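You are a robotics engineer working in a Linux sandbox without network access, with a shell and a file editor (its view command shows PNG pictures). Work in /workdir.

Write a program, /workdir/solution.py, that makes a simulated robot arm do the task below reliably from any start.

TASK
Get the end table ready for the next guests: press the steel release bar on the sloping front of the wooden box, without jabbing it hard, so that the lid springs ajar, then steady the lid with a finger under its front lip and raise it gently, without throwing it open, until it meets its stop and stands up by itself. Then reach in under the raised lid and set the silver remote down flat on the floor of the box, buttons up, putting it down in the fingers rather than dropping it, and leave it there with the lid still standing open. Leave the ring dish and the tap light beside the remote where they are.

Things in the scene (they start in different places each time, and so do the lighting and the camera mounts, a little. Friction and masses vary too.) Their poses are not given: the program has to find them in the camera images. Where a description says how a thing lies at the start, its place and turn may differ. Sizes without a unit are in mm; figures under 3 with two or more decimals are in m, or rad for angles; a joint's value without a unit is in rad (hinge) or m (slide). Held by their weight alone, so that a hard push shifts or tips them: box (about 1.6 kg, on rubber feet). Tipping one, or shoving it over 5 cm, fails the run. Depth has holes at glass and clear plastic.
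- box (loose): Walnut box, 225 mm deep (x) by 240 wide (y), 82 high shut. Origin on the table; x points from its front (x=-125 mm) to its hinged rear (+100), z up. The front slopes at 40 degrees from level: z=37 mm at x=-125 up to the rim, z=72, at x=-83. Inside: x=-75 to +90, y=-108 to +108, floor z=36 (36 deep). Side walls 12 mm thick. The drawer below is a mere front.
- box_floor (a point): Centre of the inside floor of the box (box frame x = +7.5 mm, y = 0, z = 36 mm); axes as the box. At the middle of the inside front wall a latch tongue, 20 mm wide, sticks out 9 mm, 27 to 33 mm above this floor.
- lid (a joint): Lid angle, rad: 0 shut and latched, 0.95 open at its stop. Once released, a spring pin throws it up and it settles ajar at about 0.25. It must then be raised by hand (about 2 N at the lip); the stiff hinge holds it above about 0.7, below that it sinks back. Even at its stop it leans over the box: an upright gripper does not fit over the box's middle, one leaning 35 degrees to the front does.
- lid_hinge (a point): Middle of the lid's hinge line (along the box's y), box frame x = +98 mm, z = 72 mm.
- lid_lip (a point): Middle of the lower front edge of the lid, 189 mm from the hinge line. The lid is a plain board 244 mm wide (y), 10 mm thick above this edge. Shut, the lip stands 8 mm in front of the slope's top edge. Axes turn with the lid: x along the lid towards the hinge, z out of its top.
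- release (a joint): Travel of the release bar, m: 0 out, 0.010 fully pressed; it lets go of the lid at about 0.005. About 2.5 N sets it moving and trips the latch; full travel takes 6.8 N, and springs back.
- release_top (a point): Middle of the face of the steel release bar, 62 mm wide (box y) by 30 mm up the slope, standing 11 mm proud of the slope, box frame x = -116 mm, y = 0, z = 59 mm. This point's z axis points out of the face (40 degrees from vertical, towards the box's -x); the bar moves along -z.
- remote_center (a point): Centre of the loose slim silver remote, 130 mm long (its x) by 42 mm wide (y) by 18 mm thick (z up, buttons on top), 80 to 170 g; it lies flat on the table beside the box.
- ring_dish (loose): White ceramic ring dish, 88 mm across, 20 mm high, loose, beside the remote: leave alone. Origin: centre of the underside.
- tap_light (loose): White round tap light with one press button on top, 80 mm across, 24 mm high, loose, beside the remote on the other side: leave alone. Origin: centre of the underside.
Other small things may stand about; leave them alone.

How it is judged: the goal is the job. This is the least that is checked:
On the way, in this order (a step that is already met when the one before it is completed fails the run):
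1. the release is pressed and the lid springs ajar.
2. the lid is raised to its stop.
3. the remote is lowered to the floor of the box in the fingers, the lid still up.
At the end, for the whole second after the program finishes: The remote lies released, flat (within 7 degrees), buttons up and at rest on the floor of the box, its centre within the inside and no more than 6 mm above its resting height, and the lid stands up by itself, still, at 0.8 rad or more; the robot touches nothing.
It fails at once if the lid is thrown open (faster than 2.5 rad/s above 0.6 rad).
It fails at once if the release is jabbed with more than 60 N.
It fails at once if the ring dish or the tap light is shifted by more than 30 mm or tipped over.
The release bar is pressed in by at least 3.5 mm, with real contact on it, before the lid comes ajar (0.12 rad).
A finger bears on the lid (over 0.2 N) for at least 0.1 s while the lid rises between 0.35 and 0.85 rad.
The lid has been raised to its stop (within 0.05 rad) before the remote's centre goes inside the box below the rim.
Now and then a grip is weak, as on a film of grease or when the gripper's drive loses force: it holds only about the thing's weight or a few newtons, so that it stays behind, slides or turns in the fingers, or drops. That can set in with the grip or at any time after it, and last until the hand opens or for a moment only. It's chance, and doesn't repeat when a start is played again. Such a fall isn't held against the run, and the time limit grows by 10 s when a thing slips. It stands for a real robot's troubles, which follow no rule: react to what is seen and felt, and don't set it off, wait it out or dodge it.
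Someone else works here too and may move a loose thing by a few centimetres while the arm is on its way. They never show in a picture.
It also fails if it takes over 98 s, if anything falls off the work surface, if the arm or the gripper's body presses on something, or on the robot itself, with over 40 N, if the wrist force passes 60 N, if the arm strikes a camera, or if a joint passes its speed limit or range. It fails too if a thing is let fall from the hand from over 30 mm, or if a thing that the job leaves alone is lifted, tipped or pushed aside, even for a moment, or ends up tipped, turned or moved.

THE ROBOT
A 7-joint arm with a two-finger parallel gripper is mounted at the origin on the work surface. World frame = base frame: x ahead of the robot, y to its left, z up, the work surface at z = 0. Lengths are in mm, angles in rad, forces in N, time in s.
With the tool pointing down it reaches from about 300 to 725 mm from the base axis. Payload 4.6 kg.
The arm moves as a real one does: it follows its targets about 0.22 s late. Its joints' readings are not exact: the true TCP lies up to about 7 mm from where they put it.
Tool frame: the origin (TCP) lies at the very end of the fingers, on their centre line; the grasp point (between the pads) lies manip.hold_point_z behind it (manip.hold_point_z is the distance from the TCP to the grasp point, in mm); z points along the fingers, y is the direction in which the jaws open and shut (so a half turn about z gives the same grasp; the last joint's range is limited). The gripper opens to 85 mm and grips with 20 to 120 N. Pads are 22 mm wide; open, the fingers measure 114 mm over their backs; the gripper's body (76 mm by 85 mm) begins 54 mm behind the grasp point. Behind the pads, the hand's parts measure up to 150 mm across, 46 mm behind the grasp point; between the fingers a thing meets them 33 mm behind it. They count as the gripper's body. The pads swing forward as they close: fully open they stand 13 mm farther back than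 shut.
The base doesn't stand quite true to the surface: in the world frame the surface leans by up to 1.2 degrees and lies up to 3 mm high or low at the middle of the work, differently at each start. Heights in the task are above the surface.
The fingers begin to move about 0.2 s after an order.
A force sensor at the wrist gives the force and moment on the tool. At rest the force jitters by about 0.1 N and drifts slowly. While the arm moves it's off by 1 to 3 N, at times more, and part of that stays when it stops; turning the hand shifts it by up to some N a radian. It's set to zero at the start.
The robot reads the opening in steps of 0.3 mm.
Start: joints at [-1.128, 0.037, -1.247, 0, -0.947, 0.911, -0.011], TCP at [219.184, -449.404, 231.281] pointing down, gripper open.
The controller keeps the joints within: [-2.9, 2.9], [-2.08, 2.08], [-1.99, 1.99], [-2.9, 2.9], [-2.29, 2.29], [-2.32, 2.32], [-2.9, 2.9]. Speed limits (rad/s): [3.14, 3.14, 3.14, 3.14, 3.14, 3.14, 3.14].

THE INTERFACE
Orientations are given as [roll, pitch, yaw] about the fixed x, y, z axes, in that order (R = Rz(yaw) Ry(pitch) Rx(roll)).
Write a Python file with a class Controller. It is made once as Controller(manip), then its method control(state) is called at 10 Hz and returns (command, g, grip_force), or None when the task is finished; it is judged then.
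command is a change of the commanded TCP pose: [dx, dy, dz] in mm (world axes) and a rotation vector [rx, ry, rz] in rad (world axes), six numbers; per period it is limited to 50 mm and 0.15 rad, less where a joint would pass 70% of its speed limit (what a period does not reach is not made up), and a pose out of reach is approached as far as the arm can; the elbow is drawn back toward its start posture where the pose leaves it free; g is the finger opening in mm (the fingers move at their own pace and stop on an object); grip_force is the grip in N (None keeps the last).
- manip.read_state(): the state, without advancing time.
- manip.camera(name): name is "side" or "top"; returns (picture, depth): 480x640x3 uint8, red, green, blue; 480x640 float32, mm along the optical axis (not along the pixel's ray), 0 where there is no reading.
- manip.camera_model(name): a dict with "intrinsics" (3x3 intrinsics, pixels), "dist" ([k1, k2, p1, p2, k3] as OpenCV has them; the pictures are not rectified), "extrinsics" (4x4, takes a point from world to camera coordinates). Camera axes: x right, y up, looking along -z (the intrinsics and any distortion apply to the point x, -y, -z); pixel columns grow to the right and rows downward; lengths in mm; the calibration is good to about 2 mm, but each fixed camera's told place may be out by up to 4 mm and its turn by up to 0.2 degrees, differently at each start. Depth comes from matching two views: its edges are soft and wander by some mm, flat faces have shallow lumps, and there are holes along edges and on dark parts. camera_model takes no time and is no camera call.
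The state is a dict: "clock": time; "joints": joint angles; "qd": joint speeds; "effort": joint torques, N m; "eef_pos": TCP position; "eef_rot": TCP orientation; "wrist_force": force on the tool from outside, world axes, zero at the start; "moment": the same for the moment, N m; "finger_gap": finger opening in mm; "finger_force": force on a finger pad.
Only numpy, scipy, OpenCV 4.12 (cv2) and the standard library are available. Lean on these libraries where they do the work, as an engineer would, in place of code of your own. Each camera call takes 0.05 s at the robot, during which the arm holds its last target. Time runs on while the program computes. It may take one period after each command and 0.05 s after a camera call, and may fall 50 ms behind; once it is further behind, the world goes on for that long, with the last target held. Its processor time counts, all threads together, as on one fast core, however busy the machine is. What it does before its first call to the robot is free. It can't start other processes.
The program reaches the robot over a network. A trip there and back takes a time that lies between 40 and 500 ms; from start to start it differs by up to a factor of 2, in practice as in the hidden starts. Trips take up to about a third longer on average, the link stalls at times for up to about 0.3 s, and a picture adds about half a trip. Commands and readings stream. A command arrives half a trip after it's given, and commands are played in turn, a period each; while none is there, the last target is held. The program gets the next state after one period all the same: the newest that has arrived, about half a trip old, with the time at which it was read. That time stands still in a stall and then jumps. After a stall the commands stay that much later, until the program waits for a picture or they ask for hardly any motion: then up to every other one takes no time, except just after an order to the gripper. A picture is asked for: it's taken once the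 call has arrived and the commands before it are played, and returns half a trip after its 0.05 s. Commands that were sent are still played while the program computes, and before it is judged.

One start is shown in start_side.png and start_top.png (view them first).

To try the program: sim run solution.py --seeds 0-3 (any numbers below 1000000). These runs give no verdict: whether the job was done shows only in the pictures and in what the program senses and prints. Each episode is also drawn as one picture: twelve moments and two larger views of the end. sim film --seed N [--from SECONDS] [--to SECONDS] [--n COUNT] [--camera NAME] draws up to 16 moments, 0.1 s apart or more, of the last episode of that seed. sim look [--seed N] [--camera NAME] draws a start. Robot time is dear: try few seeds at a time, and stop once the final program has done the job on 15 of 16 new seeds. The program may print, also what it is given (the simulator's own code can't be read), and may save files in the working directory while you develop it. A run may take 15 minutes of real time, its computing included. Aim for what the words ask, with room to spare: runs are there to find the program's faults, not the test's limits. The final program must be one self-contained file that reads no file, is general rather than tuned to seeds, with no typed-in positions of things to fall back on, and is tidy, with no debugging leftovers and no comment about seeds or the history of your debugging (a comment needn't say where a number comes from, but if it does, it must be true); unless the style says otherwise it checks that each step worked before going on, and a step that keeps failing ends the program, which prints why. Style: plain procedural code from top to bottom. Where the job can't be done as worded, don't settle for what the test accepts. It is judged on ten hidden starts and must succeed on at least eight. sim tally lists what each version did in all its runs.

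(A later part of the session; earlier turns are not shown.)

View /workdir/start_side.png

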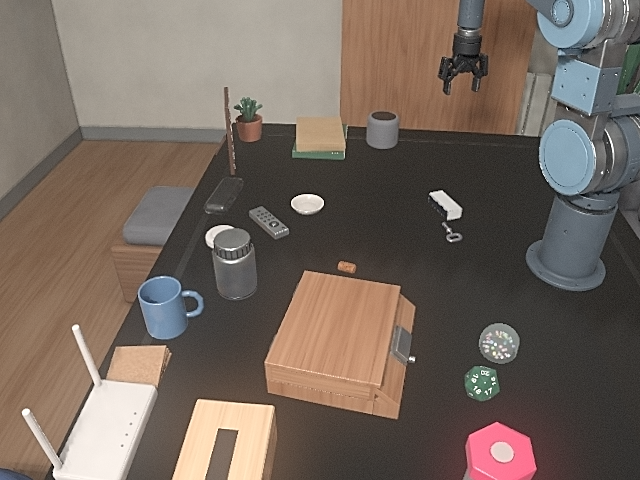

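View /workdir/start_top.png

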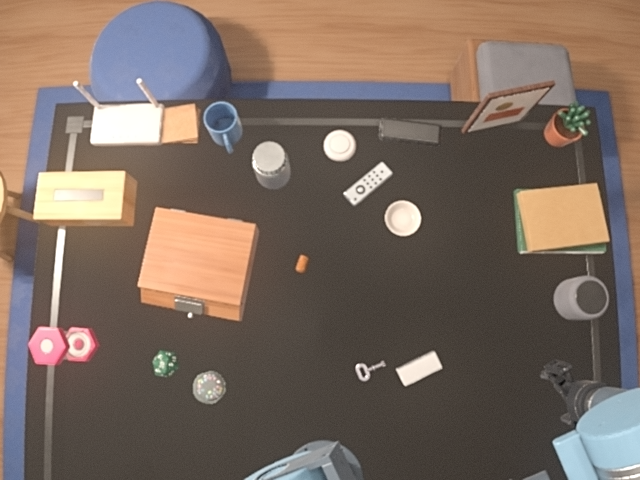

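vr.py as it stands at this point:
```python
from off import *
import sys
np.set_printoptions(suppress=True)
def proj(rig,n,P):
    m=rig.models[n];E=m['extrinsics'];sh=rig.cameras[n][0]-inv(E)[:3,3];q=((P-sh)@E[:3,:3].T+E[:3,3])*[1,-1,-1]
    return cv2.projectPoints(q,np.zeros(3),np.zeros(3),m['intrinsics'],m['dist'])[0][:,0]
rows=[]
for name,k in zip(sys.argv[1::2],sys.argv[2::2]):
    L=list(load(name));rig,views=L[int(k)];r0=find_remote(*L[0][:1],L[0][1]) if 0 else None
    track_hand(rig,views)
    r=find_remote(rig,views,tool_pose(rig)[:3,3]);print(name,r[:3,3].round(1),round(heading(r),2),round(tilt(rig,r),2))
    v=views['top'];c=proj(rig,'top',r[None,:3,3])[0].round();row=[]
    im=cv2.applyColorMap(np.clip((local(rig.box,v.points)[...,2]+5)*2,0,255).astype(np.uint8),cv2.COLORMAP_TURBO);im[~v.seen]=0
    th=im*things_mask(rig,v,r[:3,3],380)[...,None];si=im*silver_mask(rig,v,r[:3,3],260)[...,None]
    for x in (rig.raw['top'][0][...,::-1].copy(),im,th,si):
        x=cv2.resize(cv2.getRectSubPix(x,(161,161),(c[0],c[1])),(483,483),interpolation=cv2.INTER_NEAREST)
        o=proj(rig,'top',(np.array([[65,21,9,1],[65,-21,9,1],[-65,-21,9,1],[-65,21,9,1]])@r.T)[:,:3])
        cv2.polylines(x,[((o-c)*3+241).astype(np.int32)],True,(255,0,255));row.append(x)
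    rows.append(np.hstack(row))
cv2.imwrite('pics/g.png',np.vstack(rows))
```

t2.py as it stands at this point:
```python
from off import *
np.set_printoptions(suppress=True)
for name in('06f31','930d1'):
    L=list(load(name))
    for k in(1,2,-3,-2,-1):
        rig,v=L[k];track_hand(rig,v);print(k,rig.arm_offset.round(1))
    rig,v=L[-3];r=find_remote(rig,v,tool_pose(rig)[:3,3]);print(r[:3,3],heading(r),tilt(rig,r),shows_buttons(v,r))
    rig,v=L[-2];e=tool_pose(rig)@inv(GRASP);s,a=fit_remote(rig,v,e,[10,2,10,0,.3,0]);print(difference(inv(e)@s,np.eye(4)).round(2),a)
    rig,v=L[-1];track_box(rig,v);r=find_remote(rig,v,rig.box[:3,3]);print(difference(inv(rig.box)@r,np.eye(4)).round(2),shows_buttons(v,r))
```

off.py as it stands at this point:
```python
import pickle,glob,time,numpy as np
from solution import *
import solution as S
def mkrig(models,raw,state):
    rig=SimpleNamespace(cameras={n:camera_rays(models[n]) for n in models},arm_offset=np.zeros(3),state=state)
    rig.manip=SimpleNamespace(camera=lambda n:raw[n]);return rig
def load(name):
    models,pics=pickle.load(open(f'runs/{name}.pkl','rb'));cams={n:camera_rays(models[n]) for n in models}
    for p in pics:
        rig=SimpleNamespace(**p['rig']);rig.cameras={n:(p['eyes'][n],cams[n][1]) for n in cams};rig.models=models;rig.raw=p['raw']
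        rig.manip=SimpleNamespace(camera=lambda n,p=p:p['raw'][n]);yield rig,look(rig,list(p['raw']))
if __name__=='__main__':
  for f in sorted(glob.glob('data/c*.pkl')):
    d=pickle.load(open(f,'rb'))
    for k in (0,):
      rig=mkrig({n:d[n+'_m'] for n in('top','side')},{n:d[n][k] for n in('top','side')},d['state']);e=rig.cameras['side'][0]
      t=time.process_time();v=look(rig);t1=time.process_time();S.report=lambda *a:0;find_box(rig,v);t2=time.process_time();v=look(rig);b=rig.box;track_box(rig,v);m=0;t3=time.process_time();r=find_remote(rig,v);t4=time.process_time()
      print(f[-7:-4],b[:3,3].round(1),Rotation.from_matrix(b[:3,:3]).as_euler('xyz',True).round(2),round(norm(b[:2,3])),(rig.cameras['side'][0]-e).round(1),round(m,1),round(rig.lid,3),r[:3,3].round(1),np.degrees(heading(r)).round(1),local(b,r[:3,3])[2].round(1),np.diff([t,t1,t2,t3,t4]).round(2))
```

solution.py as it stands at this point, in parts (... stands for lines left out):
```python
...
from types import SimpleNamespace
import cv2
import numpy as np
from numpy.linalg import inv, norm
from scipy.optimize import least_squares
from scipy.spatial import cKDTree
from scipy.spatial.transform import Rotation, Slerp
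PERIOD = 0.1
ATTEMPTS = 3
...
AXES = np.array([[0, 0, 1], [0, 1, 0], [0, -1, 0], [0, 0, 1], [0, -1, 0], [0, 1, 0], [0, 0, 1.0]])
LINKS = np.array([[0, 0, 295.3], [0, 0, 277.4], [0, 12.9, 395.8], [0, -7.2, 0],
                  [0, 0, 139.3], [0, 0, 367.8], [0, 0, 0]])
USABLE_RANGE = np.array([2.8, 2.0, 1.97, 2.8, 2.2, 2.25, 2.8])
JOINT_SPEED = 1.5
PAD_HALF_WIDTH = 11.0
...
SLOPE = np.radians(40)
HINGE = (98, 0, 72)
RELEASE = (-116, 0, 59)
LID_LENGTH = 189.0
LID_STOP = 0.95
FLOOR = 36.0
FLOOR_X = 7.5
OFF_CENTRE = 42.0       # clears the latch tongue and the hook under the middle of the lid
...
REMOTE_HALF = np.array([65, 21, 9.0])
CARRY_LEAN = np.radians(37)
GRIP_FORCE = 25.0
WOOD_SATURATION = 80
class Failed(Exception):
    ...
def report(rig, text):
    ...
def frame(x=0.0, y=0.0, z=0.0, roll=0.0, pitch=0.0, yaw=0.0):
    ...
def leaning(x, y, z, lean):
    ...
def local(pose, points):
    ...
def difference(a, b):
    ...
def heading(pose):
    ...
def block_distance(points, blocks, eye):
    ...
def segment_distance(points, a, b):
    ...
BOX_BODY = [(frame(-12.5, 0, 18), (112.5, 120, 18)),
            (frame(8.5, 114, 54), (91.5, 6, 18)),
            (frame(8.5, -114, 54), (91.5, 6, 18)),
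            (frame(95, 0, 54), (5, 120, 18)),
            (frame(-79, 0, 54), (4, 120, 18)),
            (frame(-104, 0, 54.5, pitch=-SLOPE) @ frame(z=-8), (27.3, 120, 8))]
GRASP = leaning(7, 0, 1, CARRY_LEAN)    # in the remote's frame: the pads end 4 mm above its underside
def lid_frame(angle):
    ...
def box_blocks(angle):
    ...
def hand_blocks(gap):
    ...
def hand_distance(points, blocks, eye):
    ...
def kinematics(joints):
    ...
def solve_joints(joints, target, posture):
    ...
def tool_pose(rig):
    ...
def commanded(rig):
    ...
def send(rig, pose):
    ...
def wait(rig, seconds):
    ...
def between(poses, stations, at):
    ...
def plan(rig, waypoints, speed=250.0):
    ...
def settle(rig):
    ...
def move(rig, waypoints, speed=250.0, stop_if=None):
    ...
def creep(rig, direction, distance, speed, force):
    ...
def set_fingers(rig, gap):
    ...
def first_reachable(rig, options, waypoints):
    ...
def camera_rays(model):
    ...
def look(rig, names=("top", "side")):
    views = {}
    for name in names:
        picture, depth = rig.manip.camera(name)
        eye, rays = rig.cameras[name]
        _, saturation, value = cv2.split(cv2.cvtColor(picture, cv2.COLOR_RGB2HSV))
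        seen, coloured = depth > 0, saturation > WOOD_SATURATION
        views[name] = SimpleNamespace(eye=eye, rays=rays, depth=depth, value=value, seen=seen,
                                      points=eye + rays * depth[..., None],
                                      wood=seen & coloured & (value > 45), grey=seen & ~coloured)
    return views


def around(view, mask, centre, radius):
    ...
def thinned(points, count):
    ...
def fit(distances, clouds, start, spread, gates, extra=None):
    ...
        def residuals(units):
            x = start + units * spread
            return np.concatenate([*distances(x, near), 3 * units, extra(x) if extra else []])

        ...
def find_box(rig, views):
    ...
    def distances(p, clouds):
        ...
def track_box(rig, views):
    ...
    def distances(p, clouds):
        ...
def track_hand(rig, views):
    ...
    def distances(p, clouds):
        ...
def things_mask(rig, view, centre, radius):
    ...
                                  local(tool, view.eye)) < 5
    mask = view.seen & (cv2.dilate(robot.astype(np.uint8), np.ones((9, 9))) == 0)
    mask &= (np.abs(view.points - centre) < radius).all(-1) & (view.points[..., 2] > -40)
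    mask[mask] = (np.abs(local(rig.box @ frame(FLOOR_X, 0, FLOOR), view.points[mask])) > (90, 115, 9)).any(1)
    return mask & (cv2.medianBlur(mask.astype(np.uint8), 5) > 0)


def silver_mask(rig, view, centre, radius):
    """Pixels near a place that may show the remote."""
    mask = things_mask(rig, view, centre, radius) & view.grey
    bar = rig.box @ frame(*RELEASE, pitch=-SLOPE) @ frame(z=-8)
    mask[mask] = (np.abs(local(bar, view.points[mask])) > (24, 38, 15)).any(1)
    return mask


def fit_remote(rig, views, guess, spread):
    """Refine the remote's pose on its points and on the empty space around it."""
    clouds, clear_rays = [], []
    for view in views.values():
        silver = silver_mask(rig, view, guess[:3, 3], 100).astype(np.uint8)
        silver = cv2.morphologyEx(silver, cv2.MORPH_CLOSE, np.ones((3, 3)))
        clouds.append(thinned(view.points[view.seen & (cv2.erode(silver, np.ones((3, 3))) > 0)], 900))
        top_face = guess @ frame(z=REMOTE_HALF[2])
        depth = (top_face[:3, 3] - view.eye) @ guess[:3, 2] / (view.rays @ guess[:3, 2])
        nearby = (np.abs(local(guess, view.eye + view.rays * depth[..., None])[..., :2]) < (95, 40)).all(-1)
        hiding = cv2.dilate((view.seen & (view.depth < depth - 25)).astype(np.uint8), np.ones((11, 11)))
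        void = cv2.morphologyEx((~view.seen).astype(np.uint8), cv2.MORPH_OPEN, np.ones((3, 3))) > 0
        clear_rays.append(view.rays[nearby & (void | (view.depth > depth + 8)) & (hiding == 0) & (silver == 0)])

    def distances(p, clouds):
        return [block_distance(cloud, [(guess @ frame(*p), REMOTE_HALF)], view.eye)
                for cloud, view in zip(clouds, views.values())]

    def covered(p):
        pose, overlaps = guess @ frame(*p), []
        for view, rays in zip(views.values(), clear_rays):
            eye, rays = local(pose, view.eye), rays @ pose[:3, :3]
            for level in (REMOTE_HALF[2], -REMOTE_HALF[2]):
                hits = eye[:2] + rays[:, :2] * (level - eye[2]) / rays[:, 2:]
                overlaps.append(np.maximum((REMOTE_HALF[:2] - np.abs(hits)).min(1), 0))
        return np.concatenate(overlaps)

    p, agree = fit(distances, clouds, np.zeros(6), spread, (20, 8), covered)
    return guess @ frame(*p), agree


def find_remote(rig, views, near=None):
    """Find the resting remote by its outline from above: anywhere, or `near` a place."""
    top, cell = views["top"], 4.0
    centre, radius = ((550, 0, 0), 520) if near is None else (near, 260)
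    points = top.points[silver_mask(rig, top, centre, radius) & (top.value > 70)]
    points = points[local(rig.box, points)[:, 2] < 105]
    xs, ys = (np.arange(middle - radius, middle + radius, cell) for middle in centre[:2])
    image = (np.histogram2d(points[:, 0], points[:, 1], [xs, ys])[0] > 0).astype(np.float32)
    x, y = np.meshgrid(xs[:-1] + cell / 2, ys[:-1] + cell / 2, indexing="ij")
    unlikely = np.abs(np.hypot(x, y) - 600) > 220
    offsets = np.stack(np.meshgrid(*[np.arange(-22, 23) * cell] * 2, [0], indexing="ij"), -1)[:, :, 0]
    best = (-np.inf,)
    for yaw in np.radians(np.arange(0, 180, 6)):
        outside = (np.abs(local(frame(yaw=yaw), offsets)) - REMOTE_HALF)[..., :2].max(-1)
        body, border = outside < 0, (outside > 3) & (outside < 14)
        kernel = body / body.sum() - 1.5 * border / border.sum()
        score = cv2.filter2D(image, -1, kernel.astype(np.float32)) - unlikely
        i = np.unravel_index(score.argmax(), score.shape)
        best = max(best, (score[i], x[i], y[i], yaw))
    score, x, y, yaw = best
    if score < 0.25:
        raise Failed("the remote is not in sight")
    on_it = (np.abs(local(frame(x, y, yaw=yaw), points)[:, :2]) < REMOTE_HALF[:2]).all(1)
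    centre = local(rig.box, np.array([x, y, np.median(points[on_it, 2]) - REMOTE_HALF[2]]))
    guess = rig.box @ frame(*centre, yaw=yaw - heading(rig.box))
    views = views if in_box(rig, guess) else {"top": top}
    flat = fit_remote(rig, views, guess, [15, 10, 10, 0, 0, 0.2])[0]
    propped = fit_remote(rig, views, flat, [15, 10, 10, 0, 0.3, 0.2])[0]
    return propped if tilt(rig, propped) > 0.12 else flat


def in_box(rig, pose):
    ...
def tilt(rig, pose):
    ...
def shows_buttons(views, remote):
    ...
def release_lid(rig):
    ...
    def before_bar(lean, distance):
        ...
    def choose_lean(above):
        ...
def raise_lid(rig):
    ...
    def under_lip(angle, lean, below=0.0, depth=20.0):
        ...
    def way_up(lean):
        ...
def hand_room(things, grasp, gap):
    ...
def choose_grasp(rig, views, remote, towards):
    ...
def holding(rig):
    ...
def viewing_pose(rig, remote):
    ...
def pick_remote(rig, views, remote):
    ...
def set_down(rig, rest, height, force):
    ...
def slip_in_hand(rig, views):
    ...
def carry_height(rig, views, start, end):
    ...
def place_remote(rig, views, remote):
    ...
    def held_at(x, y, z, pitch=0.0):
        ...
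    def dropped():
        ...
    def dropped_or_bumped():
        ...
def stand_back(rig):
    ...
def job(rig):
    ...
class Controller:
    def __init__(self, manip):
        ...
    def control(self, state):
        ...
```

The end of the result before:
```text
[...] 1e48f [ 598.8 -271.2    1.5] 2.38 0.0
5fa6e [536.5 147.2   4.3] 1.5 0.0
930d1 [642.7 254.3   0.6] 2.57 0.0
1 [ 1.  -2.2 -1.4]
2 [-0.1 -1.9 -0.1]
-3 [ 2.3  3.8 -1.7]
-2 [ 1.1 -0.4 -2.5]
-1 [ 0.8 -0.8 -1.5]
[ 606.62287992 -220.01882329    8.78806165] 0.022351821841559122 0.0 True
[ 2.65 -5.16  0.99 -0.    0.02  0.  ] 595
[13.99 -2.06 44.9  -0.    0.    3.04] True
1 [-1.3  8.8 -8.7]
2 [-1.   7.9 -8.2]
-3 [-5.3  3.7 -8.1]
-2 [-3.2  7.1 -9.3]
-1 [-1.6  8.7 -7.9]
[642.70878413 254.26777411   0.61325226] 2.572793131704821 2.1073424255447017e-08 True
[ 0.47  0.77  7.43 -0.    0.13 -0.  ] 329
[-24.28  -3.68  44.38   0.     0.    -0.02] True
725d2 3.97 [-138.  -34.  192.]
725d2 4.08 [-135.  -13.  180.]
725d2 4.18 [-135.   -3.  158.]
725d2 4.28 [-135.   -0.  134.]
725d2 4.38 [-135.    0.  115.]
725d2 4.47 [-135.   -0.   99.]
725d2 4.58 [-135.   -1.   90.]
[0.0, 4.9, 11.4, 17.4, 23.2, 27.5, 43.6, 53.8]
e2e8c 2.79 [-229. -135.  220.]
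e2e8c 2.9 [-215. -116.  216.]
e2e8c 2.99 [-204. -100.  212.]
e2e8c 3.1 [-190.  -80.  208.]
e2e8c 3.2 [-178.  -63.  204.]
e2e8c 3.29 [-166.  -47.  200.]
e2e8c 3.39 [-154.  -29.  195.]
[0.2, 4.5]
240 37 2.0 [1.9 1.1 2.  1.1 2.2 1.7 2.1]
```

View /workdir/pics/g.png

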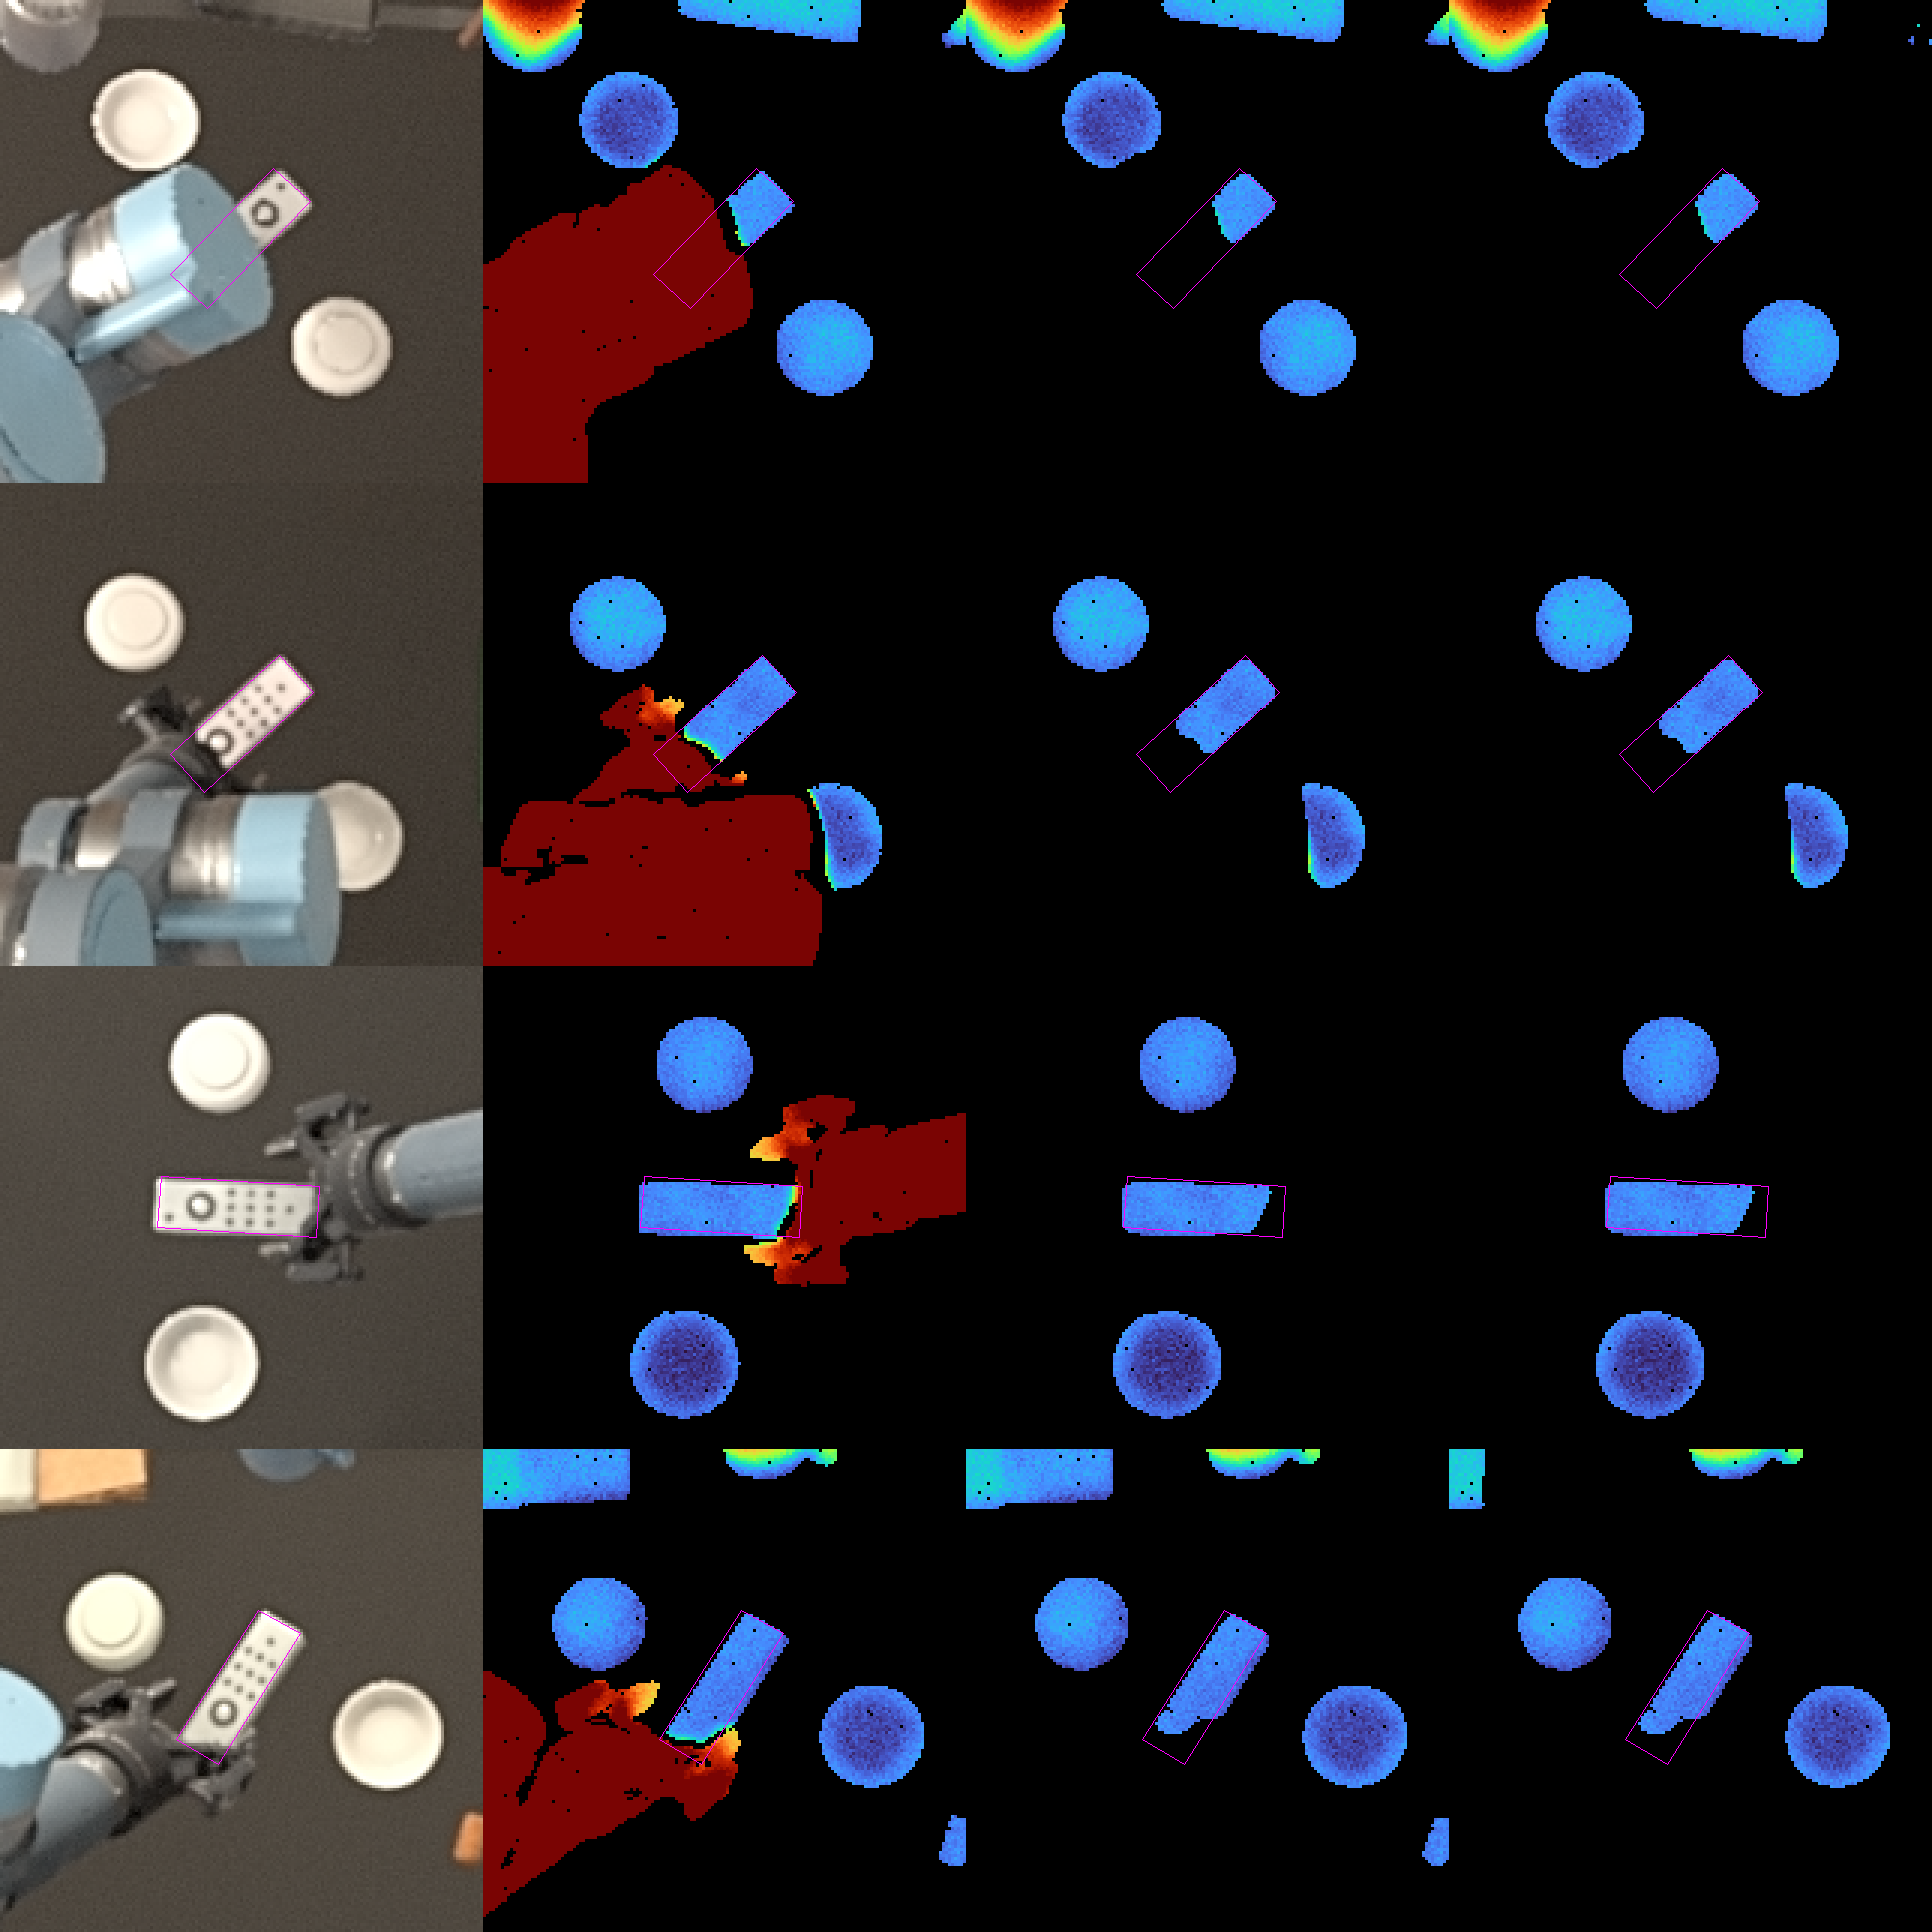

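```bash
cd /workdir; python3 - <<'E'
s=open('solution.py').read()
def rep(a,b):
    global s
    assert s.count(a)==1,a
    s=s.replace(a,b)
def span(a,b,new):
    global s
    i=s.index(a);j=s.index(b,i) if b else len(s)
    s=s[:i]+new+s[j:]
rep("extra(x) if extra","extra(x, near) if extra")
span("def silver_mask","def find_remote",'''def silver_mask(rig, view, centre, radius):
    """Pixels near a place that may show the remote: grey, and no part of the box."""
    by_wood = cv2.dilate(cv2.medianBlur(view.wood.astype(np.uint8), 3), np.ones((3, 3))) > 0
    mask = things_mask(rig, view, centre, radius) & ~by_wood
    for steel, half in ((frame(*RELEASE, pitch=-SLOPE) @ frame(z=-8), (24, 38, 15)), (frame(-72, 0, 60), (12, 15, 15))):
        mask[mask] = (np.abs(local(rig.box @ steel, view.points[mask])) > half).any(1)
    return mask


def outside_outline(pose, eye, rays):
    """How far each ray passes outside the remote; negative where it meets it."""
    eye, rays = local(pose, eye), rays @ pose[:3, :3]
    hits = [eye[:2] + rays[:, :2] * (level - eye[2]) / rays[:, 2:] for level in (-REMOTE_HALF[2], 0, REMOTE_HALF[2])]
    return (np.abs(hits) - REMOTE_HALF[:2]).max(-1).min(0)


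def fit_remote(rig, views, guess, spread):
    """Refine the remote's pose on its points, and on where the cameras see past it."""
    clouds, clear_rays = [], []
    for view in views.values():
        silver = silver_mask(rig, view, guess[:3, 3], 100)
        clouds.append(thinned(view.points[silver], 1200))
        depth = ((guess @ [0, 0, REMOTE_HALF[2], 1])[:3] - view.eye) @ guess[:3, 2] / (view.rays @ guess[:3, 2])
        nearby = (np.abs(local(guess, view.eye + view.rays * depth[..., None])[..., :2]) < (100, 45)).all(-1)
        hidden = cv2.dilate((view.seen & (view.depth < depth - 25)).astype(np.uint8), np.ones((11, 11))) > 0
        void = cv2.medianBlur((~view.seen).astype(np.uint8), 3) > 0
        past = void | view.wood | (view.depth > depth + 10)
        clear_rays.append(view.rays[nearby & past & ~hidden & ~silver])

    def distances(p, clouds):
        return [block_distance(cloud, [(guess @ frame(*p), REMOTE_HALF)], view.eye)
                for cloud, view in zip(clouds, views.values())]

    def outline_errors(p, clouds):
        pose, errors = guess @ frame(*p), []
        for view, cloud, rays in zip(views.values(), clouds, clear_rays):
            errors += [outside_outline(pose, view.eye, cloud - view.eye), -outside_outline(pose, view.eye, rays)]
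        return 4 * np.maximum(np.concatenate(errors), 0)

    p, agree = fit(distances, clouds, np.zeros(6), spread, (20, 9), outline_errors)
    return guess @ frame(*p), agree


''')
rep('''wood=seen & coloured & (value > 45), grey=seen & ~coloured)''','''wood=seen & (saturation > WOOD_SATURATION) & (value > 45))''')
rep("seen, coloured = depth > 0, saturation > WOOD_SATURATION","seen = depth > 0")
rep("ftol=1e-3","ftol=3e-4")
open('solution.py','w').write(s)
E
python3 vr.py 725d2 -3 5fa6e -1 930d1 -1 725d2 -1; python3 t2.py;OMP_NUM_THREADS=1 python3 off.py | cut -c 70-
```

View /workdir/pics/g.png

```text
725d2 [ 675.7 -151.8   11. ] 2.31 0.0
5fa6e [535.7 149.5   4.2] 1.52 0.0
930d1 [ 598.5 -195.7   39.8] 0.11 0.0
725d2 [608.5 146.7  48.1] 2.88 0.0
1 [ 1.  -2.2 -1.4]
2 [-0.1 -1.8 -0.1]
-3 [ 2.3  3.8 -1.7]
-2 [ 1.1 -0.4 -2.5]
-1 [ 0.8 -0.8 -1.5]
[ 607.26354403 -219.13070456    8.7703979 ] 0.01980648767604412 0.0 True
[ 0.46 -3.75  2.5   0.    0.06  0.  ] 715
[13.79 -2.28 45.04 -0.    0.    3.02] True
1 [-1.2  8.8 -8.9]
2 [-0.9  7.9 -8.2]
-3 [-5.3  3.7 -8.1]
-2 [-3.   7.2 -9.5]
-1 [-1.6  8.7 -7.9]
[642.65966442 252.45037105   0.65163314] 2.558990860434417 2.1073424255447017e-08 True
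[-1.31  1.    5.56 -0.    0.07 -0.  ] 421
[17.47 -4.58 46.47  0.   -0.   -0.08] True
0 [ 609.4 -219.5    8.5] 1.6 6.9 [0.02 0.2  0.13 1.16]
 -0.0 [642.6 252.4   1.5] 145.9 5.9 [0.02 0.18 0.11 1.1 ]
.001 [ 599.5 -271.     1.9] 136.1 9.1 [0.08 0.23 0.12 1.16]
 -0.001 [662.8 114.2   7. ] 22.8 7.5 [0.02 0.17 0.1  1.23]
.002 [ 678.  -153.2    9.8] 131.6 9.2 [0.02 0.18 0.11 1.14]
 0.0 [536.  151.    2.8] 87.1 7.3 [0.07 0.27 0.12 1.15]
.002 [ 597.  -189.8   11.3] 162.0 10.3 [0.02 0.25 0.12 1.06]
-4.   0.6] 0 -0.0 [628.8 142.6  15.3] 140.4 8.4 [0.09 0.19 0.11 1.09]
.0 [ 589.6 -147.1    9.1] 131.1 8.2 [0.03 0.2  0.12 1.12]
.0 [693.  108.1   6.5] 34.2 7.2 [0.02 0.2  0.11 1.31]
 -0.001 [ 632.1 -210.7   10.2] 37.9 7.1 [0.03 0.3  0.12 1.07]
.0 [ 540.8 -293.6    4.9] 55.7 6.3 [0.03 0.27 0.11 1.27]
```

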